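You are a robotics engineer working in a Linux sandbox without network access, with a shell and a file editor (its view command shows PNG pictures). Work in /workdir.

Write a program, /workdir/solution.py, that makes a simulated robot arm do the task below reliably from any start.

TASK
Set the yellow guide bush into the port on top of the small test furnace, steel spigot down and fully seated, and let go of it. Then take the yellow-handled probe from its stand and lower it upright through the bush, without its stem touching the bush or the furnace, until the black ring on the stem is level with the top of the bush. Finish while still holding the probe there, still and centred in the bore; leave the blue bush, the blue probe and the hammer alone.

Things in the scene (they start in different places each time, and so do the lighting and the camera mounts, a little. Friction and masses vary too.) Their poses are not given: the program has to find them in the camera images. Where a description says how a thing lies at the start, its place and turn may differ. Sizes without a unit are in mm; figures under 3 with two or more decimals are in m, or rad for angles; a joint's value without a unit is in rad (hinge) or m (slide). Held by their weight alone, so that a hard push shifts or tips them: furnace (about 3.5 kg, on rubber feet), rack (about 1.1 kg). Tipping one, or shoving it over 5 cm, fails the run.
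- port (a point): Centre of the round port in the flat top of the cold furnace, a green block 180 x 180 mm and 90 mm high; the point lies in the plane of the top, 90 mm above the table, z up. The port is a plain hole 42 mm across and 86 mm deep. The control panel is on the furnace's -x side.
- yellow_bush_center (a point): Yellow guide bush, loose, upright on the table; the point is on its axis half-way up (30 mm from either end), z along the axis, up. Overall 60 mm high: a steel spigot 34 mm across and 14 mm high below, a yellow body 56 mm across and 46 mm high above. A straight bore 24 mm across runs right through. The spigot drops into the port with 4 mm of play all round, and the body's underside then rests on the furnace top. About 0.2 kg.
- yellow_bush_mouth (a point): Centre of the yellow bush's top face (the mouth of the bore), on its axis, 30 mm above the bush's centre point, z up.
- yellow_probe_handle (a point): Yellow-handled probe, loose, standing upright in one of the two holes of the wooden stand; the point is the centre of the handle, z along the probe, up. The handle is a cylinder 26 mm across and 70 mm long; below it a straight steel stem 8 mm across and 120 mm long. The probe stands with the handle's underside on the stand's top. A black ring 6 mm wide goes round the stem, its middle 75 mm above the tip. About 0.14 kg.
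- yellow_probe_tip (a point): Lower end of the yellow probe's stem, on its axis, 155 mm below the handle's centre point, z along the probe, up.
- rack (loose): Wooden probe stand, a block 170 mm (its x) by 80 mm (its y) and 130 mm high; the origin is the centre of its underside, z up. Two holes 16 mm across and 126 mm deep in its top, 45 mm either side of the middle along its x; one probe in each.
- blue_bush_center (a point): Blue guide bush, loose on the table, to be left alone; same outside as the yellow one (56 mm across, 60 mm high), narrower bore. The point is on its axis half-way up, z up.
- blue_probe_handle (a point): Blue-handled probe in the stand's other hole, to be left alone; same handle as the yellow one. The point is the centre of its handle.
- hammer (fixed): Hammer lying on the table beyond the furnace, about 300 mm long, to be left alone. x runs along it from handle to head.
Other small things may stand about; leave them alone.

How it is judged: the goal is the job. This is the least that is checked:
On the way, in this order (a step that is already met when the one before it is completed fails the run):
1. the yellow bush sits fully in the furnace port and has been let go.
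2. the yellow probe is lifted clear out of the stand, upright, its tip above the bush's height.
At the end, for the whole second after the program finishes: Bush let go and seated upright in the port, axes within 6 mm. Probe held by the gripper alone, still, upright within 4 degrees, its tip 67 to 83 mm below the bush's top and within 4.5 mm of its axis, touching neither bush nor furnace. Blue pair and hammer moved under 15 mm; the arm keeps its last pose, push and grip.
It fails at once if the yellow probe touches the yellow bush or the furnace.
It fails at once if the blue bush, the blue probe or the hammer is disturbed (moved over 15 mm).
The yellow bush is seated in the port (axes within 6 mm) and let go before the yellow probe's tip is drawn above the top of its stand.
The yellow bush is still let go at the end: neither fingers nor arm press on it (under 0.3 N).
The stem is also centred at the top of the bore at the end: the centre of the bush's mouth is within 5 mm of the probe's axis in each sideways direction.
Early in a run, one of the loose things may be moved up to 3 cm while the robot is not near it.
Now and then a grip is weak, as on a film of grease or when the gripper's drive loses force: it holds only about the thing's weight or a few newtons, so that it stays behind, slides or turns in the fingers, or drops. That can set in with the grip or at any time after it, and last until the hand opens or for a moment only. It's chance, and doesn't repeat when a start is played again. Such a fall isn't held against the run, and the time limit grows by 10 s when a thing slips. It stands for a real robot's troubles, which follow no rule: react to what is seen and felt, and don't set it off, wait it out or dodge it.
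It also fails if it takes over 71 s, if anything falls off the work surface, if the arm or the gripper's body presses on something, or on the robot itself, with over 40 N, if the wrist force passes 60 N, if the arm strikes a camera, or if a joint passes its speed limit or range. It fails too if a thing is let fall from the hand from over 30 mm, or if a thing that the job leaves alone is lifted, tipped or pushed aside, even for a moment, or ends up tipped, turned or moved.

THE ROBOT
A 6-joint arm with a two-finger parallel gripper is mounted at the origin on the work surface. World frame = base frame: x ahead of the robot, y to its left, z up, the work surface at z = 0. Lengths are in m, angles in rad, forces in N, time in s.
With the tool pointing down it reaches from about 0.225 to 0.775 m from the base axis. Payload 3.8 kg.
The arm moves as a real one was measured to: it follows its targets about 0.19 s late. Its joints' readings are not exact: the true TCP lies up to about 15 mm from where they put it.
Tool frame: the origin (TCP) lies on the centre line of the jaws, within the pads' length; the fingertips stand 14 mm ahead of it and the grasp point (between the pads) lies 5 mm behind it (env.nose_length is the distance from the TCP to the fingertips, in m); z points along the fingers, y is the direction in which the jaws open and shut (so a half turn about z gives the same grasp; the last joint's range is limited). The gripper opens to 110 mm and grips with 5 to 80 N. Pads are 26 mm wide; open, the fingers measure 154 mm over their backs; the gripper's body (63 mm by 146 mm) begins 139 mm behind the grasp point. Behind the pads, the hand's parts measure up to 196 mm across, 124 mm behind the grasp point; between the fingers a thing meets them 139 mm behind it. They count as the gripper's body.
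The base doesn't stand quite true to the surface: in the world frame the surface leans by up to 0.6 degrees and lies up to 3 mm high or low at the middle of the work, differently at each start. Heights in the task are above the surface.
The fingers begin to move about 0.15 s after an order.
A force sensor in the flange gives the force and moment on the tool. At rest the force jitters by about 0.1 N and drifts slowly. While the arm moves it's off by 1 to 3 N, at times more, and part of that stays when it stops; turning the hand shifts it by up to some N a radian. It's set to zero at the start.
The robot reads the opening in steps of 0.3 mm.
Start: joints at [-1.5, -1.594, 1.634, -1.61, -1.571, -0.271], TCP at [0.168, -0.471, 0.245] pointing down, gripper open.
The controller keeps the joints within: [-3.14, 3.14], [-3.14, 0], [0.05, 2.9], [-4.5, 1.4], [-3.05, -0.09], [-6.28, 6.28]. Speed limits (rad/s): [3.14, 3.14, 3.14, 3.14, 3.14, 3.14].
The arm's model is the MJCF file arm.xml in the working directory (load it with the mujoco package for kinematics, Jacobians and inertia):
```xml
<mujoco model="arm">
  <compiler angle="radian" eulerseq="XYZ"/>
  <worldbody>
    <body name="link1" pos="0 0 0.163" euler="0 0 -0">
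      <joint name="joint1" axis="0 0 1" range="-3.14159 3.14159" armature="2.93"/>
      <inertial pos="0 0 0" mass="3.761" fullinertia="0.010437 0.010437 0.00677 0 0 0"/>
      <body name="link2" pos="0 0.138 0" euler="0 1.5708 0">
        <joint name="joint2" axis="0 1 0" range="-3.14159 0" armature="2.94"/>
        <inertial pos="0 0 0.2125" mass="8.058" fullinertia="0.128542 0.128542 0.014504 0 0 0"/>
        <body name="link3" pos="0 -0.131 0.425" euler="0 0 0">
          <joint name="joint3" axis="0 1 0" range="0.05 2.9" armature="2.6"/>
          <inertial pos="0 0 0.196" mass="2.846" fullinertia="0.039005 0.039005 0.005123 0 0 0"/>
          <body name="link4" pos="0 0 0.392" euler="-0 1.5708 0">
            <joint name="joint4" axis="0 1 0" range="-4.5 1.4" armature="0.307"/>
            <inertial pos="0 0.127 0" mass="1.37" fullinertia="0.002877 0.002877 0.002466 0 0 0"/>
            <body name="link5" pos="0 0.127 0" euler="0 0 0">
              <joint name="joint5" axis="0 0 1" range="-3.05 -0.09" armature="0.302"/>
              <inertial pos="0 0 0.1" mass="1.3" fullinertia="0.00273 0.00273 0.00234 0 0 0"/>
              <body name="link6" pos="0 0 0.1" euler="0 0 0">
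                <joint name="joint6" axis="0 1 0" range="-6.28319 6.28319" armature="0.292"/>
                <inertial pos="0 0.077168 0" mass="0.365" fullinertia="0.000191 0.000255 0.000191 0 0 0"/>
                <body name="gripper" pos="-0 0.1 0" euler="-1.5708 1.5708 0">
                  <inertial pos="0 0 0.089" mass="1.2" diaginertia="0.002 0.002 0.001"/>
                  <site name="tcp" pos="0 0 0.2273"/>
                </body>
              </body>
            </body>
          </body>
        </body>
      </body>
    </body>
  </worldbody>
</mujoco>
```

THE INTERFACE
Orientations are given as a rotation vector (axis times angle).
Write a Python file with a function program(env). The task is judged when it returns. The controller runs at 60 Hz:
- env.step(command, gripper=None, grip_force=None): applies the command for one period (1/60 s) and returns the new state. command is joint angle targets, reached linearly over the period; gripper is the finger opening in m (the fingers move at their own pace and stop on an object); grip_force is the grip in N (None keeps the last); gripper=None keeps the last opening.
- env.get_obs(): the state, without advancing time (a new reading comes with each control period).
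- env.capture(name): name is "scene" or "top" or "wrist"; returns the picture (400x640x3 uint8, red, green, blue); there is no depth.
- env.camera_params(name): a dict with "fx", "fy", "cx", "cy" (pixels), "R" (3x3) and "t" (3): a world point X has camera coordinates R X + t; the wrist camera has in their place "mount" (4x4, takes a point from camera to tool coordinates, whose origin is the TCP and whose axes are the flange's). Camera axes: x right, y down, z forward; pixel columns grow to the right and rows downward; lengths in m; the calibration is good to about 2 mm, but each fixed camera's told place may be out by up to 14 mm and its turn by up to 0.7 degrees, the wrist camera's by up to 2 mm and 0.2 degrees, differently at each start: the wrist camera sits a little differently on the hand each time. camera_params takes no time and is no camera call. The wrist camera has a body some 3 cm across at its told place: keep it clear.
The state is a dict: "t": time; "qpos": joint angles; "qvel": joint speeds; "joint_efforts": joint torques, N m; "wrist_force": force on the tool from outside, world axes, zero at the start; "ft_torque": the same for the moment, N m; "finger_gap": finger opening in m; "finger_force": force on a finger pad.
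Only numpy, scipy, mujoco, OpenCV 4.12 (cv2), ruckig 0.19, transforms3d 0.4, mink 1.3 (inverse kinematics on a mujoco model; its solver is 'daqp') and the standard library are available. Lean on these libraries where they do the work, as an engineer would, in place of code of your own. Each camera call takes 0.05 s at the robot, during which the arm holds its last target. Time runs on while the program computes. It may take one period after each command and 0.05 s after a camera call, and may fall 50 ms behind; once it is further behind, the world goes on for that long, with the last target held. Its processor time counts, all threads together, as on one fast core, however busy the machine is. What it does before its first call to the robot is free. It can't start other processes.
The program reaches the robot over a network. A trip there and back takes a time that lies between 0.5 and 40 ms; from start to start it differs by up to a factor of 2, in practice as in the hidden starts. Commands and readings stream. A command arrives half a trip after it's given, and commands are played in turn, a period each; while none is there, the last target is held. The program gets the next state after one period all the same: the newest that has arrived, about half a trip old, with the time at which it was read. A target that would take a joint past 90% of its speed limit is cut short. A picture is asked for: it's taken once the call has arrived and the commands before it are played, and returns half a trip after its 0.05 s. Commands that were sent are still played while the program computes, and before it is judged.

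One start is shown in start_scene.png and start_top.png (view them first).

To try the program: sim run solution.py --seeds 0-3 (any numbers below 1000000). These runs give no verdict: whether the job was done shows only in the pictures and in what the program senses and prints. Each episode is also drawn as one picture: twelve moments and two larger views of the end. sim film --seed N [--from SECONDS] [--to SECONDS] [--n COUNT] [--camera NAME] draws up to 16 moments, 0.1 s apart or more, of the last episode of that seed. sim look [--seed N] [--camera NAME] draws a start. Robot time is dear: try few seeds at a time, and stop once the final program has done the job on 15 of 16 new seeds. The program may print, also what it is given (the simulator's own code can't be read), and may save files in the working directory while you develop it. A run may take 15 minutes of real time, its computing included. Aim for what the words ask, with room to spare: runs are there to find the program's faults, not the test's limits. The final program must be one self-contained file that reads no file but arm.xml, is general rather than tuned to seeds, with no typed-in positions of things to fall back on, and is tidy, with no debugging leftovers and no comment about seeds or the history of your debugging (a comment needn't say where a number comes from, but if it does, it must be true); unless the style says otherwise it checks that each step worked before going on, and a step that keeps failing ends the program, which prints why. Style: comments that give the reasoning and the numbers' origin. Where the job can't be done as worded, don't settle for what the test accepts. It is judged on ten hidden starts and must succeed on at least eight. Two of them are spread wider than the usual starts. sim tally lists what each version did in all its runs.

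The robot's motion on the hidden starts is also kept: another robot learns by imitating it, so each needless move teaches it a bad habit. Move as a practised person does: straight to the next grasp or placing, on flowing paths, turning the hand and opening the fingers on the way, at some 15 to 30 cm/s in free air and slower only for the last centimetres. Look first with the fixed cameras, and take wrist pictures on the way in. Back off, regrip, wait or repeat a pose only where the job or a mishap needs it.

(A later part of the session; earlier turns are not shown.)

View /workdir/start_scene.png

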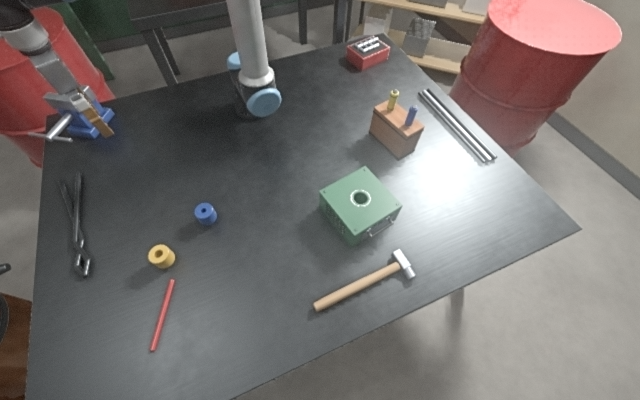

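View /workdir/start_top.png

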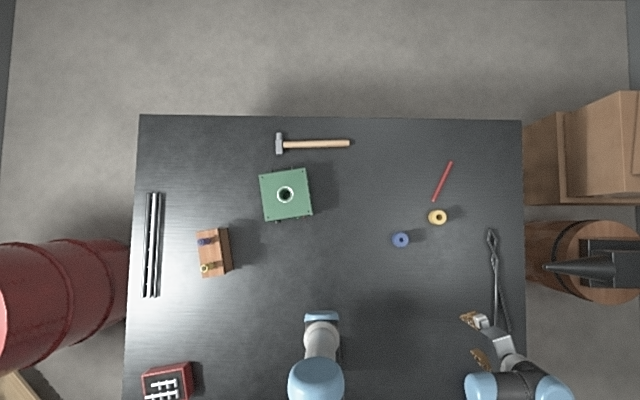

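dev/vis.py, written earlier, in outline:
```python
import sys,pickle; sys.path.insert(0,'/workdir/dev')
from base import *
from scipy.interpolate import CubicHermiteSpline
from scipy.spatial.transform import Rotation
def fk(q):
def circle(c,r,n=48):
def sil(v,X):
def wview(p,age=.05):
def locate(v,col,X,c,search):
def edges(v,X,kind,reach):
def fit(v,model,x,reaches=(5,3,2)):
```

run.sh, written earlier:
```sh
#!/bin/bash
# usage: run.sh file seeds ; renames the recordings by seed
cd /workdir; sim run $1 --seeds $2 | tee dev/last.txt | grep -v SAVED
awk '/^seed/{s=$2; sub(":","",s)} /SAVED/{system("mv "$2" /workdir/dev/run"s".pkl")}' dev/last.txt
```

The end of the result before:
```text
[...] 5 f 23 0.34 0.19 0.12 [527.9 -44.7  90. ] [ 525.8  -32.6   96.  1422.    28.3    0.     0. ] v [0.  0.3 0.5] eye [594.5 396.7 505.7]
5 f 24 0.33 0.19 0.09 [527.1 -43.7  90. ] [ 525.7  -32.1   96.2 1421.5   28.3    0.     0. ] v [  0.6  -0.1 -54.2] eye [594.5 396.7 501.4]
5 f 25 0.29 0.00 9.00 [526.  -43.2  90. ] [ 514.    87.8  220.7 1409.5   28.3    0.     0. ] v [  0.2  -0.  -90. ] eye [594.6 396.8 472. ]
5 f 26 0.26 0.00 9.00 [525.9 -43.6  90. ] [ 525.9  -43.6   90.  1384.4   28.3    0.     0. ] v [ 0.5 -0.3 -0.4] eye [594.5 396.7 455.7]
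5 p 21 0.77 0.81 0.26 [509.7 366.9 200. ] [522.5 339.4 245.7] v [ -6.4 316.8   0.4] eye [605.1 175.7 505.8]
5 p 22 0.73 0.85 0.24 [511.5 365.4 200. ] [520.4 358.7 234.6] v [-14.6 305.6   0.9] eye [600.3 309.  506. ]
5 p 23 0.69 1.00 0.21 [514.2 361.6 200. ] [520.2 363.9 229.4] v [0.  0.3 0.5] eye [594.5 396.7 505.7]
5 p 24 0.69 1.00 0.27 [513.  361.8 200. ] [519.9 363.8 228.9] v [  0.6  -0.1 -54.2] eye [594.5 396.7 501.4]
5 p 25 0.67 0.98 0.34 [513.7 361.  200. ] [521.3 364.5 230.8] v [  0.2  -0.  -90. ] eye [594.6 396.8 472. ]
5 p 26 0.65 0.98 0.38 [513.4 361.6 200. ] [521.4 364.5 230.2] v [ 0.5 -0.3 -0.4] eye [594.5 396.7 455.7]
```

```bash
cd /workdir; cat > dev/ov.py <<'E'
from vis import *
def crop(v,c,w,k):
    c=np.round(c).astype(int); o=c-w//2
    im=cv2.resize(cv2.warpAffine(v.rgb,np.c_[np.eye(2),-o],(w,w)),None,fx=k,fy=k,interpolation=cv2.INTER_CUBIC)
    for e,i in zip(*v.dbg): cv2.circle(im,tuple(np.round((e-o+.5)*k-.5).astype(int)),2,(0,0,255) if i else (255,0,0),-1)
    return im
if __name__=='__main__':
  A=[];B=[]
  for s,i in((3,18),(4,18),(5,17)):
    P=pickle.load(open(f'/workdir/dev/run{s}.pkl','rb'))['pics']; V=[View(p['im'],p['P']) for p in P[:2]]; S=survey(V)
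    ang=np.radians(blobs(V[0],'green',.09,.15,.3)[0][2]); v=wview(P[i]); c=S['fur']
    X=circle(0*c,.1273,4)@Rotation.from_euler('z',ang+np.pi/4).as_matrix().T+c
    c,sc=locate(v,'green',np.r_[X,X-.08*UP],c,.06)
    fit(v,lambda x:square(x)+[(circle(x[:3]+[x[5],x[6],0],x[4]),'line')],np.r_[c,ang,.0283,0,0],(8,4,2))
    v.rgb=v.rgb.copy(); v.rgb[v.hid>0]//=2
    A.append(crop(v,v.project(c),300,2))
    v=wview(P[-1]);c=np.r_[S['probe'][:2],.2]
    c,sc=locate(v,'yellow',np.r_[circle(c,.013),circle(c-.07*UP,.013)],c,.06)
    fit(v,lambda x:[(circle(x,.008),'step')],c); B.append(crop(v,v.project(c)-[0,8],60,10))
  cv2.imwrite('/workdir/dev/z.png',np.vstack([np.hstack(A),np.hstack(B)])[...,::-1])
E
python dev/ov.py >/dev/null
```

View /workdir/dev/z.png

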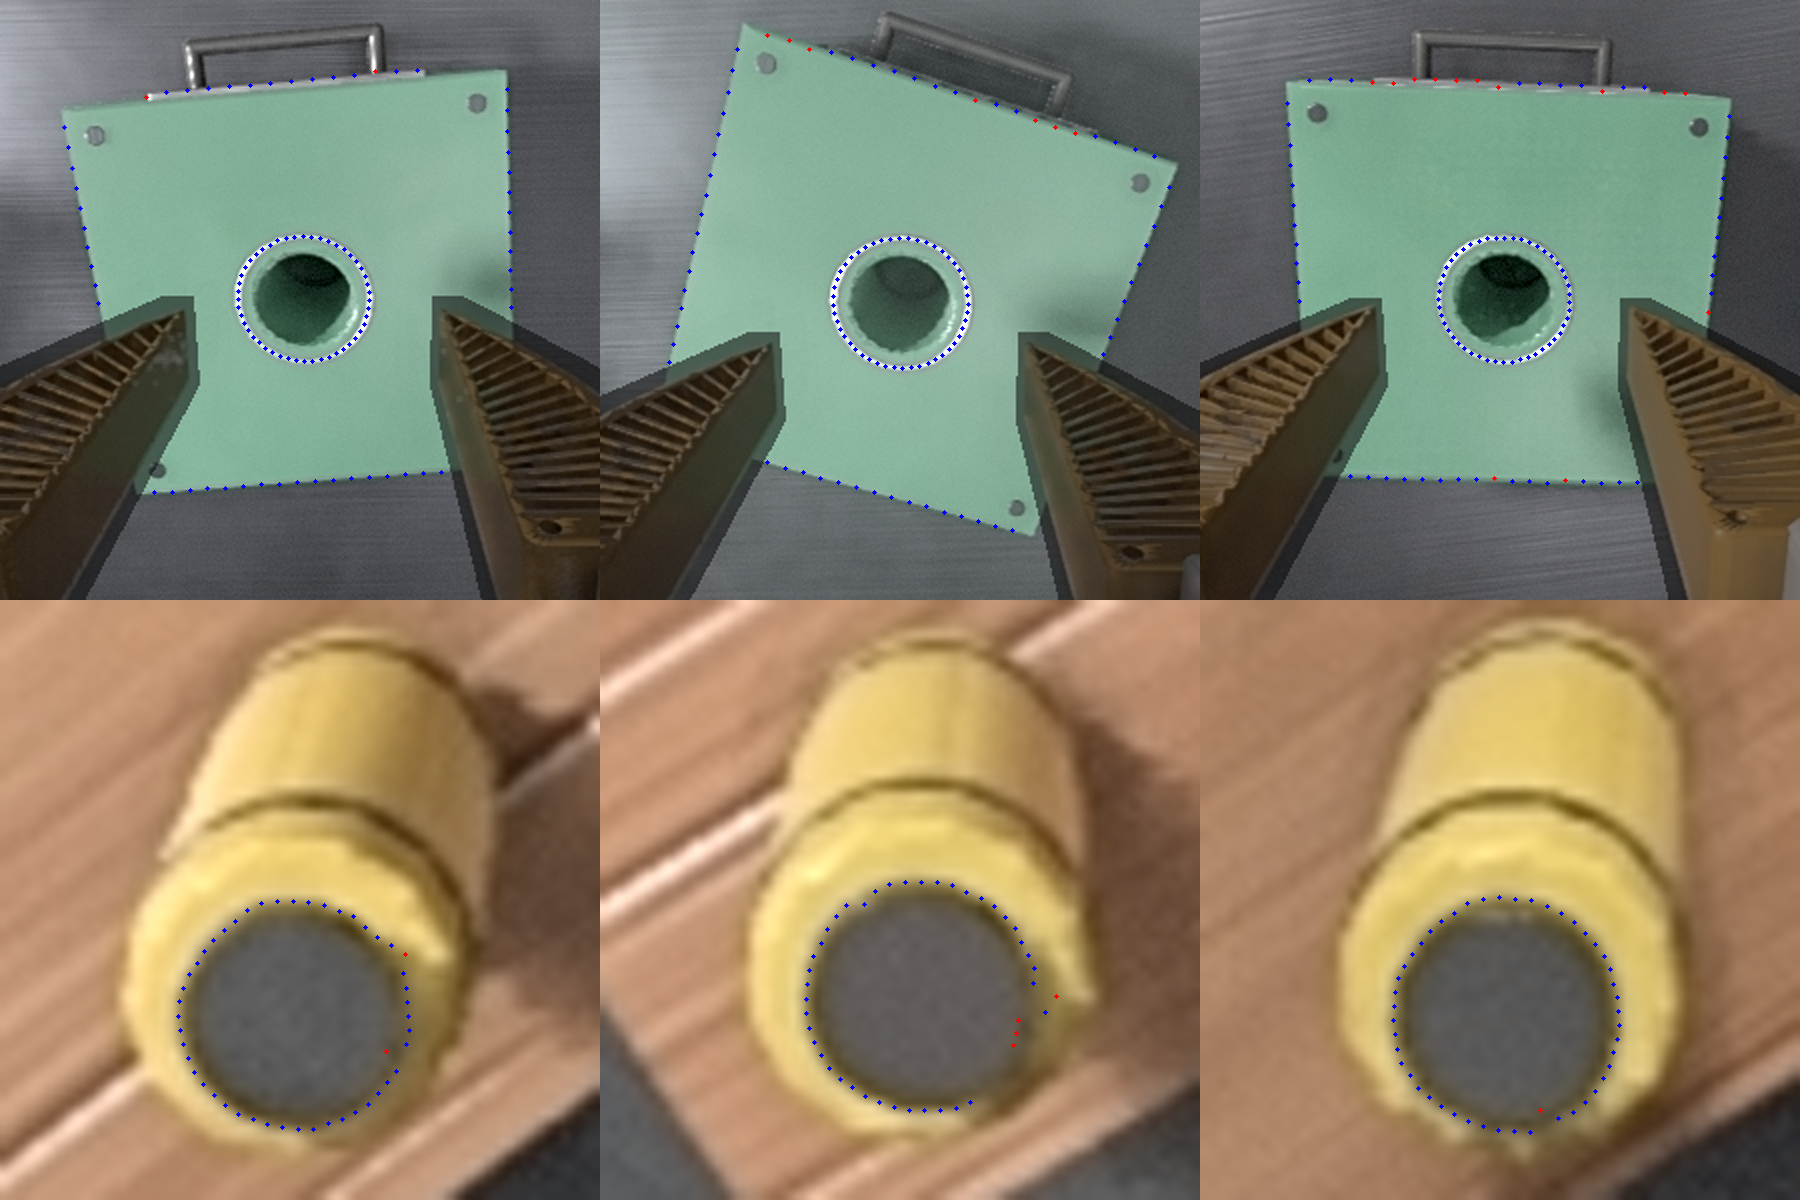

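```bash
cd /workdir; cat > solution.py <<'E'
"""Seat the yellow bush in the furnace port, then hold the yellow probe in its bore."""
import cv2
import mink
import mujoco
import numpy as np
import ruckig
from scipy.interpolate import CubicHermiteSpline
from scipy.optimize import least_squares

cv2.setNumThreads(1)  # All threads' processor time counts against the robot's clock.

DT = 1 / 60
UP = np.array([0.0, 0.0, 1.0])
EXPOSURE = 0.05

# Sizes from the task's description, in metres.
FURNACE_HALF, FURNACE_H = 0.090, 0.090
BUSH_R, BORE_R, BUSH_H, BODY_H = 0.028, 0.012, 0.060, 0.046
HANDLE_R, HANDLE_H, STEM_R, STEM_H = 0.013, 0.070, 0.004, 0.120
PROBE_H = HANDLE_H + STEM_H
RING_ABOVE_TIP = 0.075
STAND_H, HOLE_PITCH = 0.130, 0.090
NOSE, PAD_HALF, FINGER_THICK = 0.014, 0.013, 0.022
# Markings, measured in wrist pictures: the bright ring round the port, the handle's grey cap.
PORT_RING_R, CAP_R = 0.0288, 0.0087

BUSH_BITE, PROBE_BITE = 0.022, 0.036
JAW_PLAY = 0.011
GRIP = 25.0
FAST, NEAR, FINE, TOUCH = 0.28, 0.15, 0.08, 0.012
ACCEL, JERK = 0.8, 4.0
TURN_RADIUS = 0.2

HSV_RANGE = {
    "yellow": ((16, 55, 60), (38, 255, 255)),
    "blue": ((104, 70, 35), (140, 255, 255)),
    "green": ((55, 35, 40), (88, 255, 255)),
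}


class Failure(Exception):
    """The job can't go on; the message says why."""


# ---------------------------------------------------------------- geometry

def rot_z(a):
    return cv2.Rodrigues(np.array([0.0, 0.0, a]))[0]


def rot_y(a):
    return cv2.Rodrigues(np.array([0.0, a, 0.0]))[0]


def hand_rotation(yaw, pitch=0.0):
    """Tool axes, pointing down at zero pitch, with the wrist camera on the side `yaw`."""
    return rot_z(yaw) @ rot_y(np.pi + pitch)


def bearing(p):
    return np.arctan2(p[1], p[0])


def circle(centre, radius, n=48, axes=np.eye(3)):
    a = np.linspace(0, 2 * np.pi, n, endpoint=False)
    return centre + radius * np.c_[np.cos(a), np.sin(a)] @ axes[:, :2].T


def cylinder(top, radius, height, axes=np.eye(3)):
    rim = circle(top, radius, 24, axes)
    return np.vstack([rim, rim - height * axes[:, 2]])


def furnace_box(port, turn):
    top = circle(port, FURNACE_HALF * np.sqrt(2), 4, rot_z(turn + np.pi / 4))
    return np.vstack([top, top - FURNACE_H * UP])


# ---------------------------------------------------------------- vision

class View:
    """One picture with its camera's pose; `tool` is the TCP's pose for a wrist picture."""

    def __init__(self, rgb, params, tool=None, gap=None):
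        self.focal = np.array([params["fx"], params["fy"]])
        self.middle = np.array([params["cx"], params["cy"]])
        self.hsv = cv2.cvtColor(rgb, cv2.COLOR_RGB2HSV)
        self.smooth = cv2.GaussianBlur(rgb.astype(np.float32), (0, 0), 0.6)
        self.hidden = np.zeros(rgb.shape[:2], np.uint8)
        self.tool = tool
        if tool is None:
            self.R = np.asarray(params["R"])
            self.eye = -self.R.T @ params["t"]
            return
        pose = tool @ params["mount"]
        self.R, self.eye = pose[:3, :3].T, pose[:3, 3]
        wedge = ((-0.001, 0.017), (0.007, 0.017), (-0.001, -0.13), (0.07, -0.13))
        for side in (-1, 1):
            self.hide(self.from_tool(
                [[x, side * (gap / 2 + y), z] for x in (-0.015, 0.015) for y, z in wedge]))

    def from_tool(self, points):
        return np.asarray(points) @ self.tool[:3, :3].T + self.tool[:3, 3]

    def to_tool(self, points):
        return (points - self.tool[:3, 3]) @ self.tool[:3, :3]

    def project(self, points):
        p = (points - self.eye) @ self.R.T
        return p[..., :2] / p[..., 2:] * self.focal + self.middle

    def on_plane(self, pixels, z):
        xy = (pixels - self.middle) / self.focal
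        ray = np.concatenate([xy, np.ones_like(xy[..., :1])], -1) @ self.R
        return self.eye + ray * (z - self.eye[2]) / ray[..., 2:]

    def hide(self, solid):
        hull = cv2.convexHull(np.round(self.project(solid)).astype(np.int32))
        cv2.fillConvexPoly(self.hidden, hull, 1)

    def mask(self, colour):
        return cv2.inRange(self.hsv, *HSV_RANGE[colour])

    def blobs(self, colour, z, smallest, largest):
        mask = cv2.morphologyEx(self.mask(colour), cv2.MORPH_CLOSE, np.ones((3, 3), np.uint8))
        found = []
        for outline in cv2.findContours(mask, cv2.RETR_EXTERNAL, cv2.CHAIN_APPROX_NONE)[0]:
            if cv2.contourArea(outline) < 12:
                continue
            flat = self.on_plane(outline[:, 0], z)[:, :2].astype(np.float32)
            (x, y), size, turn = cv2.minAreaRect(flat)
            if x > 0.15 and 0.2 < np.hypot(x, y) < 0.85 and smallest < min(size) and max(size) < largest:
                found.append((np.array([x, y, z]), np.radians(turn)))
        return found

    def locate(self, colour, solid, anchor, search):
        pixels = self.project(solid)
        corner = np.floor(pixels.min(0)) - 6
        w, h = (np.ceil(pixels.max(0)) + 7 - corner).astype(int)
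        template = np.zeros((h, w), np.float32)
        cv2.fillConvexPoly(template, cv2.convexHull(np.round(pixels - corner).astype(np.int32)), 1)
        template = 2 * template - cv2.dilate(template, np.ones((11, 11)))
        votes = np.where(self.mask(colour), np.float32(1), np.float32(-1)) * (1 - self.hidden)
        r = int(search * self.focal[0] / (self.R[2] @ (anchor - self.eye)))
        window = cv2.warpAffine(votes, np.c_[np.eye(2), r - corner], (w + 2 * r, h + 2 * r))
        _, score, _, at = cv2.minMaxLoc(cv2.matchTemplate(window, template, cv2.TM_CCORR))
        return self.on_plane(self.project(anchor) + at - r, anchor[2]), score / np.abs(template).sum()

    def edges(self, curve, kind, reach):
        pixels = self.project(curve)
        along = np.gradient(pixels, axis=0)
        normal = np.c_[-along[:, 1], along[:, 0]] / np.linalg.norm(along, axis=1)[:, None]
        steps = np.arange(-reach - 1, reach + 1.1, 0.5)
        grid = (pixels[:, None] + steps[:, None] * normal[:, None]).astype(np.float32)
        rgb = cv2.remap(self.smooth, grid, None, cv2.INTER_CUBIC)
        in_view = ~cv2.remap(self.hidden, grid, None, cv2.INTER_NEAREST, borderValue=1).any(1)
        if kind == "bright line":
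            strength = rgb[..., 0] - np.median(rgb[..., 0], axis=1)[:, None]
        elif kind == "end of green":
            strength = np.gradient(rgb @ [2.0, -4.0, 2.0], 0.5, axis=1)
        else:
            strength = np.linalg.norm(np.gradient(rgb, 0.5, axis=1), axis=2)
        before, here, after = strength[:, :-2], strength[:, 1:-1], strength[:, 2:]
        peaks = (here > before) & (here >= after) & (here > np.maximum(0.55 * here.max(1), 12)[:, None])
        first = np.arange(len(pixels)), peaks.argmax(1)
        before, here, after = before[first], here[first], after[first]
        offset = steps[first[1] + 1] + 0.25 * (after - before) / np.maximum(2 * here - before - after, 1e-6)
        return pixels + offset[:, None] * normal, normal, peaks.any(1) & in_view, in_view

    def fit(self, model, guess, spread, reaches=(5, 3, 2)):
        x = guess = np.asarray(guess, float)
        for reach in reaches:
            parts = [self.edges(curve, kind, reach) for curve, kind in model(x)]
            seen, normal, found, in_view = map(np.concatenate, zip(*parts))
            if found.sum() < 20:
                return None

            def misfit(x):
                pixels = self.project(np.vstack([curve for curve, _ in model(x)]))
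                return np.r_[((pixels - seen) * normal).sum(1)[found], (x - guess) / spread]

            result = least_squares(misfit, x, loss="cauchy", f_scale=reach / 5, x_scale=spread, max_nfev=8)
            x = result.x
        agree = np.sum(np.abs(result.fun[:-len(x)]) < 1.0)
        self.dbg = seen[found], np.abs(result.fun[:-len(x)]) < 1.0  # DEV
        print("   fit", np.round(x * 1e3, 1), agree, in_view.sum(), len(in_view))  # DEV
        return x if agree >= max(20, 0.55 * in_view.sum()) else None


def bush_rims(mouth, axes=np.eye(3)):
    return [(circle(mouth, BUSH_R, 48, axes), "step"), (circle(mouth, BORE_R, 24, axes)[::-1], "step")]


def see_bush(view, mouth, search=0.06):
    mouth, score = view.locate("yellow", cylinder(mouth, BUSH_R, BODY_H), mouth, search)
    return view.fit(bush_rims, mouth, 0.02) if score > 0.4 else None


def see_probe(view, cap):
    cap, score = view.locate("yellow", cylinder(cap, HANDLE_R, HANDLE_H), cap, 0.06)
    return view.fit(lambda x: [(circle(x, CAP_R), "step")], cap, 0.02) if score > 0.4 else None


def furnace_edges(x):
    side = np.linspace([FURNACE_HALF, -0.083, 0], [FURNACE_HALF, 0.083, 0], 28)
    return [(x[:3] + side @ rot_z(x[3] + k * np.pi / 2).T, "end of green") for k in range(4)] + [
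        (circle(x[:3], PORT_RING_R), "bright line")]


def find_in_both(views, colour, z, smallest, largest, name):
    top, scene = (view.blobs(colour, z, smallest, largest) for view in views)
    pairs = [(np.linalg.norm(a - b), (a + b) / 2, turn) for a, turn in top for b, _ in scene]
    pairs = [pair for pair in pairs if pair[0] < 0.07]
    if not pairs:
        raise Failure(f"the fixed cameras don't show the {name}")
    return min(pairs, key=lambda pair: pair[0])[1:]


# ---------------------------------------------------------------- motion

class Arm:
    def __init__(self, env):
        model = mujoco.MjModel.from_xml_path("arm.xml")
        self.command, self.reading = mink.Configuration(model), mink.Configuration(model)
        self.task = mink.FrameTask("tcp", "site", position_cost=1.0, orientation_cost=1.0)
        self.env = env
        self.obs = env.get_obs()
        self.command.update(self.obs["qpos"])
        tool = self.tool()
        self.goal = np.r_[tool[:3, 3], bearing(-tool[:, 0]), 0.0]
        self.strokes, self.clock = [], 0.0
        self.opening = None

    def tool(self, qpos=None):
        self.reading.update(self.obs["qpos"] if qpos is None else qpos)
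        return self.reading.get_transform_frame_to_world("tcp", "site").as_matrix()

    def go(self, xy=None, z=None, yaw=None, pitch=None, speed=FAST):
        goal = self.goal.copy()
        for index, value in ((slice(2), xy), (2, z), (3, yaw), (4, pitch)):
            if value is not None:
                goal[index] = value
        change = goal - self.goal
        length = max(np.linalg.norm(change[:3]), TURN_RADIUS * np.linalg.norm(change[3:]), 1e-6)
        request, profile = ruckig.InputParameter(1), ruckig.Trajectory(1)
        request.current_position, request.target_position = [length], [0.0]
        request.max_velocity, request.max_acceleration, request.max_jerk = [speed], [ACCEL], [JERK]
        ruckig.Ruckig(1).calculate(request, profile)
        self.strokes.append((self.clock, profile, change / length))
        self.goal = goal

    def time_left(self):
        return max([start + profile.duration - self.clock for start, profile, _ in self.strokes], default=0.0)

    def tick(self):
        self.clock += DT
        self.strokes = [s for s in self.strokes if self.clock < s[0] + s[1].duration]
        pose = self.goal - sum(way * profile.at_time(self.clock - start)[0][0]
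                               for start, profile, way in self.strokes)
        self.task.set_target(mink.SE3.from_rotation_and_translation(
            mink.SO3.from_matrix(hand_rotation(*pose[3:])), pose[:3]))
        self.command.integrate_inplace(mink.solve_ik(self.command, [self.task], DT, "daqp", damping=1e-5), DT)
        self.obs = self.env.step(self.command.q, gripper=self.opening, grip_force=GRIP)

    def run(self, left=0.0):
        while self.time_left() > left:
            self.tick()

    def wait(self, seconds):
        for _ in range(round(seconds / DT)):
            self.tick()

    def halt(self):
        self.strokes = []
        self.goal[:3] = self.tool()[:3, 3]

    def look(self):
        before = self.env.get_obs()
        rgb = self.env.capture("wrist")
        after = self.obs = self.env.get_obs()
        joints = CubicHermiteSpline(*([before[key], after[key]] for key in ("t", "qpos", "qvel")))
        tool = self.tool(joints(max(before["t"], after["t"] - EXPOSURE)))
        print(" look t=%.2f" % after["t"], np.round(tool[:3, 3] * 1e3, 1))  # DEV
        return View(rgb, self.env.camera_params("wrist"), tool, after["finger_gap"])


# ---------------------------------------------------------------- the job

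class Job:
    def __init__(self, env):
        self.env, self.arm = env, Arm(env)

    def survey(self):
        views = [View(self.env.capture(name), self.env.camera_params(name)) for name in ("top", "scene")]
        self.port, self.furnace_turn = find_in_both(views, "green", FURNACE_H, 0.15, 0.3, "furnace")
        middle = BUSH_H - BODY_H / 2
        self.mouth = find_in_both(views, "yellow", middle, 0.042, 0.12, "yellow bush")[0] + BODY_H / 2 * UP
        self.blue_bush = find_in_both(views, "blue", middle, 0.035, 0.12, "blue bush")[0] + BODY_H / 2 * UP
        self.cap = find_in_both(views, "yellow", STAND_H + HANDLE_H / 2, 0.015, 0.12, "yellow probe")[0] + HANDLE_H / 2 * UP
        print("survey", self.port, self.mouth, self.blue_bush, self.cap)  # DEV

    def bush_yaw(self):
        natural = (bearing(self.mouth) + bearing(self.port)) / 2
        yaws = natural + np.radians(np.arange(-90, 91, 5))
        inner = BUSH_R + JAW_PLAY
        fingers = np.array([[x, side * y, 0] for x in (-PAD_HALF, 0, PAD_HALF)
                            for y in (inner, inner + FINGER_THICK) for side in (-1, 1)])

        def merit(yaw):
            points = self.mouth + fingers @ rot_z(yaw).T
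            room = np.linalg.norm((points - self.blue_bush)[:, :2], axis=1).min() - BUSH_R
            local = np.abs((points - self.port) @ rot_z(self.furnace_turn))[:, :2]
            for half in ((0.09, 0.09), (0.12, 0.06), (0.06, 0.12)):
                room = min(room, (local - half).max(1).min())
            return min(room, 0.035) - 0.01 * abs(yaw - natural)
        return max(yaws, key=merit)

    def update_bush(self, view):
        mouth = see_bush(view, self.mouth)
        if mouth is not None:
            self.mouth = mouth
        return mouth is not None

    def update_probe(self, view):
        cap = see_probe(view, self.cap)
        if cap is not None:
            self.cap = cap
        return cap is not None

    def grasp(self, top, yaw, update, radius, bite):
        arm = self.arm
        arm.opening = 2 * (radius + JAW_PLAY)
        arm.go(top()[:2], top()[2] + 0.085, yaw)
        for left in (0.9, 0.5):
            arm.run(left)
            update(arm.look())
            arm.go(top()[:2])
        arm.run(0.5)
        arm.go(z=top()[2] + NOSE + 0.012, speed=NEAR)
        arm.run(0.3)
        if not update(arm.look()):
            raise Failure("not seen")
        arm.go(top()[:2])
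        arm.run(0.33)
        arm.go(z=top()[2] - bite, speed=FINE)
        arm.run()
        arm.opening = 0.0
        arm.wait(0.55)
        print("grip", arm.obs["finger_gap"], arm.obs["finger_force"])
        return (top() - arm.tool()[:3, 3]) @ arm.tool()[:3, :3]

    def held_bush(self, view, held):
        return view.fit(lambda x: bush_rims(view.from_tool(x[:3]), view.tool[:3, :3] @ rot_y(np.pi + x[3])),
                        held, np.array([0.01, 0.01, 0.01, 0.1]))

    def update_furnace(self, view, search):
        port, score = view.locate("green", furnace_box(self.port, self.furnace_turn), self.port, search)
        x = view.fit(furnace_edges, np.r_[port, self.furnace_turn], np.array([0.02, 0.02, 0.01, 0.2]), (8, 4, 3))
        if x is not None:
            self.port, self.furnace_turn = x[:3], x[3]
        return x is not None

    def run(self):
        arm = self.arm
        self.survey()
        held = np.r_[self.grasp(lambda: self.mouth, self.bush_yaw(), self.update_bush, BUSH_R, BUSH_BITE), 0]
        print("held", held)
        arm.go(z=arm.goal[2] + FURNACE_H + 0.045)
        arm.run(0.5)
        arm.go(self.port[:2], yaw=bearing(self.port))

        def aim(search):
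            nonlocal held
            view = arm.look()
            held = self.held_bush(view, held)
            if held is None:
                raise Failure("lost")
            view.hide(cylinder(view.from_tool(held[:3]), BUSH_R + 0.002, BODY_H + 0.002))
            self.update_furnace(view, search)
            seat = self.port + BODY_H * UP - hand_rotation(*arm.goal[3:]) @ held[:3]
            arm.go(seat[:2])
            return seat[2]
        for left in (0.8, 0.45):
            arm.run(left)
            seat = aim(0.06)
        arm.run(0.45)
        arm.go(z=seat + 0.02, speed=FINE)
        arm.run(0.15)
        seat = aim(0.0)
        arm.run(0.25)
        arm.go(z=seat + 0.01, speed=0.03)
        arm.go(z=seat - 0.008, speed=TOUCH)
        base = arm.obs["wrist_force"][2]
        while arm.time_left() > 0 and arm.obs["wrist_force"][2] < base + 4:
            arm.tick()
        arm.halt()
        print("touch", (arm.goal[2] - seat) * 1e3, arm.obs["t"])
        self.mouth = arm.tool()[:3] @ np.r_[held[:3], 1]
        print("mouth", self.mouth * 1e3)
        arm.opening = 2 * (BUSH_R + JAW_PLAY)
        arm.wait(0.25)
        arm.go(z=self.cap[2] + 0.06)
        arm.run(0.45)
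        self.update_bush(arm.look())
        held = self.grasp(lambda: self.cap, bearing(self.cap), self.update_probe, HANDLE_R+0.015, PROBE_BITE)
        print("held", held)
        arm.go(z=arm.goal[2] + STEM_H + 0.05, speed=0.22)
        arm.run(0.4)

        def check():
            nonlocal held
            view = arm.look()
            hidden, view.hidden = view.hidden, 0 * view.hidden
            held = view.fit(lambda x: [(circle(view.from_tool(x), CAP_R), "step")], held, 0.02)
            if held is None:
                raise Failure("lost")
            view.hidden = hidden
            view.hide(cylinder(view.from_tool(held), HANDLE_R + 0.001, HANDLE_H))
            view.hide(cylinder(view.from_tool(held), STEM_R + 0.002, PROBE_H))
            return view
        check()
        yaw = bearing(self.port)
        over = lambda: self.mouth + PROBE_H * UP - hand_rotation(yaw) @ held
        arm.go(over()[:2], yaw=yaw)
        for left in (0.9, 0.45):
            arm.run(left)
            check()
        arm.go(z=over()[2] + 0.015, speed=FINE)
        arm.run(0.1)
        self.update_bush(check())
        arm.go(over()[:2])
        arm.run(0.25)
        arm.go(z=over()[2] - RING_ABOVE_TIP, speed=0.06)
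        for left in (1.2, 0.8, 0.4, 0):
            arm.run(left)
            self.update_bush(check())
        arm.wait(0.5)
        self.update_bush(check())
        self.env.capture("scene")


def program(env):
    try:
        Job(env).run()
    except Failure as failure:
        print("Stopped:", failure)
E
cat > dev/try.sh <<'E'
#!/bin/bash
cd /workdir; (cat solution.py dev/rec.py; cat <<'F'
_program=program
def program(env):
    env=Rec(env)
    try: _program(env)
    finally: env.save()
F
) > dev/recorded.py; dev/run.sh dev/recorded.py $1
E
chmod +x dev/try.sh; dev/try.sh 0-3
```

```text
seed 0: ran (19.09 s)
  peaks (forces smoothed over 0.04 s; joint_speed as a share of its limit): {'wrist_N': 6.36, 'joint_speed': 0.22}
  printed:
    survey [0.6399202  0.07981261 0.09      ] [ 0.58683625 -0.33367279  0.06      ] [ 0.42345726 -0.33605398  0.06      ] [0.60859907 0.32220322 0.2       ]
     look t=1.43 [ 377.6 -403.3  195.2]
       fit [ 593.7 -324.7   63. ] 69 72 72
     look t=1.89 [ 485.5 -364.5  170.4]
       fit [ 593.8 -327.3   62.5] 72 72 72
     look t=2.44 [ 586.2 -330.   127.2]
       fit [ 593.5 -329.9   61.3] 70 72 72
    grip 0.052907 25.000023223203698
    held [ 1.05279308e-04  4.82395001e-05 -2.16616769e-02  0.00000000e+00]
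     look t=5.73 [ 618.6 -114.   174.1]
       fit [ -0.1  -0.5 -25.   -0.2] 44 51 72
       fit [ 631.    84.2   99.4 1185.4] 51 96 160
     look t=6.14 [629.5 -15.4 174.1]
       fit [ -0.   -0.7 -25.   -3.7] 43 51 72
       fit [ 633.7   83.4  100.9 1211.2] 109 123 160
     look t=6.75 [633.9  81.2 155.6]
       fit [ -0.1  -0.6 -25.3 -13.3] 38 51 72
       fit [ 636.    83.7  100.2 1212. ] 96 101 160
    touch -2.8679444027475407 8.0667
    mouth [635.85348207  83.73302749 143.29870161]
     look t=9.00 [636.   84.3 168. ]
       fit [635.2  84.  142.7] 58 72 72
     look t=9.57 [633.1 111.4 258.9]
       fit [596.5 324.3 205.7] 46 48 48
     look t=10.03 [615.8 213.2 273.4]
       fit [599.  321.1 204.1] 42 48 48
     look t=10.56 [600.1 311.8 267.4]
       fit [604.9 317.2 212.1] 48 48 48
    grip 0.023545 24.99545542150372
    held [ 7.36054918e-06 -2.59225522e-06 -3.58517213e-02]
     look t=13.06 [605.5 317.4 272.6]
       fit [-11.9  -1.8 -60.8] 27 48 48
     look t=13.62 [607.  293.  343.2]
       fit [ -4.1  -1.4 -44.2] 28 48 48
     look t=14.12 [616.3 179.3 346. ]
       fit [ -4.9  -1.7 -45.9] 31 48 48
     look t=14.94 [623.1  84.5 311.5]
       fit [ -5.   -1.4 -46.2] 31 48 48
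       fit [635.3  84.6 138. ] 57 63 72
     look t=15.79 [630.   85.3 281.3]
       fit [ -4.8  -1.5 -45.6] 29 48 48
       fit [635.2  84.5 138.6] 51 57 72
     look t=16.25 [630.1  85.3 257.8]
       fit [ -4.8  -1.6 -45.7] 32 48 48
       fit [635.4  84.4 140.1] 45 48 72
     look t=16.71 [630.1  85.3 233.8]
       fit [ -4.1  -1.4 -44.4] 32 48 48
       fit [635.4  84.4 140.7] 40 44 72
     look t=17.18 [630.   85.3 210.6]
       fit [ -0.6  -0.8 -38.3] 32 48 48
       fit [635.5  84.4 141. ] 36 39 72
     look t=17.74 [630.   85.3 206.6]
       fit [ -4.3  -1.5 -44.8] 31 48 48
       fit [635.6  84.4 141.8] 32 36 72
seed 1: ran (18.76 s)
  peaks (forces smoothed over 0.04 s; joint_speed as a share of its limit): {'wrist_N': 7.26, 'joint_speed': 0.2}
  printed:
    survey [0.61180115 0.09198082 0.09      ] [ 0.46292515 -0.22737963  0.06      ] [ 0.56406885 -0.27409896  0.06      ] [0.47309813 0.32409114 0.2       ]
     look t=1.25 [ 297.3 -365.3  201.4]
       fit [ 467.2 -226.    56.8] 72 72 72
     look t=1.72 [ 384.3 -295.2  173. ]
       fit [ 467.5 -230.    58. ] 71 72 72
     look t=2.27 [ 462.1 -234.7  126. ]
       fit [ 466.1 -235.3   61.6] 65 72 72
    grip 0.053184 24.99510897827775
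    held [ 1.67151177e-04  9.43110884e-05 -2.16641404e-02  0.00000000e+00]
     look t=5.35 [532.3 -88.5 174.4]
       fit [  0.    1.6 -22.7 -10.3] 41 52 72
       fit [606.2  94.   95.4 382.7] 99 109 160
     look t=5.76 [569.5   2.1 174.4]
       fit [ -1.2   1.5 -25.3 -35.8] 43 52 72
       fit [608.4  93.6  96.4 388.4] 125 126 160
     look t=6.43 [606.8  90.6 150.8]
       fit [ -0.8   1.3 -24.8 -51.5] 43 52 72
       fit [610.2  93.4  96.3 386.3] 89 98 160
    touch -1.4074571547915555 7.6333
    mouth [610.11533756  93.3444654  140.8931092 ]
     look t=8.57 [609.9  91.9 168.1]
       fit [609.3  93.3 137.3] 64 72 72
     look t=9.25 [585.3 134.  263.2]
     look t=9.72 [529.7 229.2 274.7]
       fit [472.5 318.  218.2] 26 26 48
     look t=10.18 [481.5 305.7 273.7]
       fit [468.1 320.8 203.2] 48 48 48
    grip 0.023545 24.990269533127503
    held [ 2.74992334e-05 -2.19659151e-05 -3.58356013e-02]
     look t=12.93 [468.7 321.  263.6]
       fit [ -3.3   0.8 -43.1] 39 48 48
     look t=13.62 [494.7 277.6 336.3]
       fit [ -4.3   0.6 -45.2] 36 48 48
     look t=14.12 [556.9 175.  337.1]
       fit [ -3.6   0.9 -44.2] 39 48 48
     look t=14.87 [605.8  92.6 308.5]
       fit [ -1.4   1.3 -40.3] 38 48 48
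       fit [609.6  93.2 135.7] 50 60 72
     look t=15.46 [608.2  91.7 285. ]
       fit [ -1.2   1.3 -40. ] 37 48 48
       fit [609.4  93.1 135.5] 47 56 72
     look t=15.92 [608.3  91.7 261.1]
       fit [ -1.3   1.4 -40. ] 38 48 48
       fit [609.5  93.3 135.5] 35 46 72
     look t=16.38 [608.3  91.7 237.1]
       fit [ -1.9   1.2 -41.1] 37 48 48
       fit [609.5  93.3 136.8] 33 43 72
     look t=16.83 [608.2  91.7 214.4]
       fit [ -1.8   1.2 -41.1] 37 48 48
       fit [609.3  93.4 136.1] 28 36 72
     look t=17.40 [608.3  91.7 210.3]
       fit [ -2.3   1.1 -41.9] 37 48 48
       fit [609.5  93.3 136.1] 27 35 72
seed 2: ran (20.05 s)
  peaks (forces smoothed over 0.04 s; joint_speed as a share of its limit): {'wrist_N': 9.29, 'joint_speed': 0.21}
  printed:
    survey [ 0.53158617 -0.08613266  0.09      ] [ 0.64034083 -0.27901924  0.06      ] [ 0.41970256 -0.29242823  0.06      ] [0.57303375 0.37600048 0.2       ]
     look t=1.69 [ 439.4 -361.7  187.8]
       fit [ 639.8 -275.6   58.3] 70 72 72
     look t=2.15 [ 539.3 -318.3  166.7]
       fit [ 638.3 -279.5   59.2] 72 72 72
     look t=2.71 [ 632.1 -282.   125.5]
       fit [ 636.8 -281.9   57.8] 70 72 72
    grip 0.053738 24.999619375394104
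    held [ 9.51657955e-05  1.51833351e-05 -2.16873661e-02  0.00000000e+00]
     look t=5.33 [ 621.  -252.1  166.1]
       fit [  0.2  -0.3 -23.1  13.6] 38 52 72
     look t=5.74 [ 578.3 -171.2  170.9]
       fit [ -1.   -0.6 -25.9 -20.4] 41 51 72
       fit [ 525.4  -61.    93.5 1276.1] 60 61 160
     look t=6.55 [525.  -61.7 148.4]
       fit [ -1.4  -0.7 -27.3 -51.7] 37 50 72
       fit [ 527.7  -60.2   94.  1270.1] 91 94 160
    touch -0.5987302102729575 7.6833
    mouth [527.61038901 -60.12879869 139.4162176 ]
     look t=8.62 [526.7 -59.4 164.4]
       fit [526.1 -59.2 134.7] 53 72 72
     look t=9.91 [550.1 153.7 272.4]
       fit [556.4 390.1 186.9] 42 48 48
     look t=10.37 [556.1 268.3 278.8]
       fit [563.  372.  200.1] 41 48 48
     look t=10.97 [561.2 371.  264.8]
       fit [565.7 366.7 199.3] 48 48 48
    grip 0.023545 24.99655828181858
    held [ 2.08423999e-06 -1.04409584e-05 -3.58650116e-02]
     look t=13.54 [566.3 366.9 258. ]
       fit [ -5.   -1.1 -51.3] 34 48 48
     look t=14.78 [545.4 164.1 333.4]
       fit [ -5.   -1.1 -51.3] 34 48 48
     look t=15.29 [532.1  38.7 333.3]
       fit [ -4.6  -0.9 -50.4] 33 48 48
     look t=16.08 [521.4 -57.1 300.6]
       fit [ -4.5  -1.  -50.2] 32 48 48
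       fit [526.4 -59.8 132.1] 56 60 72
     look t=16.75 [522.  -58.3 271. ]
       fit [ -4.7  -0.9 -50.8] 34 48 48
       fit [526.3 -59.9 131.7] 51 56 72
     look t=17.21 [522.  -58.4 247.5]
       fit [ -4.7  -0.9 -50.6] 33 48 48
       fit [526.4 -59.9 134. ] 40 46 72
     look t=17.68 [522.  -58.4 223. ]
       fit [ -4.4  -0.9 -50.1] 29 48 48
       fit [526.6 -59.8 134.5] 39 44 72
     look t=18.13 [521.9 -58.3 200.8]
       fit [ -4.4  -0.9 -49.9] 32 48 48
       fit [526.5 -59.5 134.8] 30 35 72
     look t=18.70 [522.  -58.3 196.8]
       fit [ -4.   -0.8 -49.3] 35 48 48
       fit [526.6 -59.7 135.1] 32 36 72
seed 3: ran (15.4 s)
  peaks (forces smoothed over 0.04 s; joint_speed as a share of its limit): {'wrist_N': 8.13, 'joint_speed': 0.22}
  printed:
    survey [0.5845553 0.0043407 0.09     ] [ 0.37871781 -0.25814949  0.06      ] [ 0.64817011 -0.33914031  0.06      ] [0.58614653 0.33949532 0.2       ]
     look t=0.95 [ 229.7 -409.6  216. ]
       fit [ 375.5 -246.3   52.2] 71 72 72
     look t=1.42 [ 304.5 -326.6  179.8]
       fit [ 377.5 -246.4   51.3] 72 72 72
     look t=2.03 [ 374.9 -249.7  117.7]
       fit [ 377.5 -251.6   52.1] 68 72 72
    grip 0.052907 24.999587431065294
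    held [ 0.000176    0.00011493 -0.0216986   0.        ]
     look t=5.03 [ 461.9 -148.7  165. ]
       fit [ -0.5   0.  -25.2  -3.7] 39 51 72
       fit [574.4  14.9  94.5  91.9] 86 100 160
     look t=5.43 [520.8 -68.7 165.1]
       fit [ -1.1  -0.2 -26.9 -29.9] 38 50 72
       fit [576.7  13.9  95.2  95.6] 117 126 160
     look t=6.03 [573.6  11.7 147.1]
       fit [ -1.5  -0.3 -27.6 -47. ] 35 50 72
       fit [578.5  14.   94.8  92.1] 82 97 160
    touch -2.1970615025486 7.2833
    mouth [578.40567412  13.96815365 138.58943856]
     look t=8.24 [577.4  14.1 167.5]
       fit [576.8  15.1 133. ] 54 72 72
     look t=9.12 [580.5 114.9 267.6]
       fit [577.6 352.4 199.7] 16 20 48
     look t=9.58 [583.8 228.7 276.7]
       fit [577.7 354.5 197.3] 41 48 48
     look t=10.17 [579.9 344.8 262.6]
       fit [583.8 348.1 206.5] 46 48 48
    grip 0.023545 24.98386356744959
    held [ 1.63229588e-05  2.41036125e-06 -3.58485592e-02]
     look t=12.68 [584.4 348.3 265.2]
       fit [ -3.   -0.8 -43.2] 36 48 48
     look t=13.58 [581.3 237.5 340.6]
       fit [ -4.   -0.8 -44.9] 36 48 48
     look t=14.10 [577.3 109.4 340.5]
       fit [ -9.   -2.8 -55.4] 25 48 48
    Stopped: lost
seed 0 drawn, picture: /workdir/pics/film_13_0.png
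seed 1 drawn, picture: /workdir/pics/film_13_1.png
seed 2 drawn, picture: /workdir/pics/film_13_2.png
seed 3 drawn, picture: /workdir/pics/film_13_3.png
4 run
```

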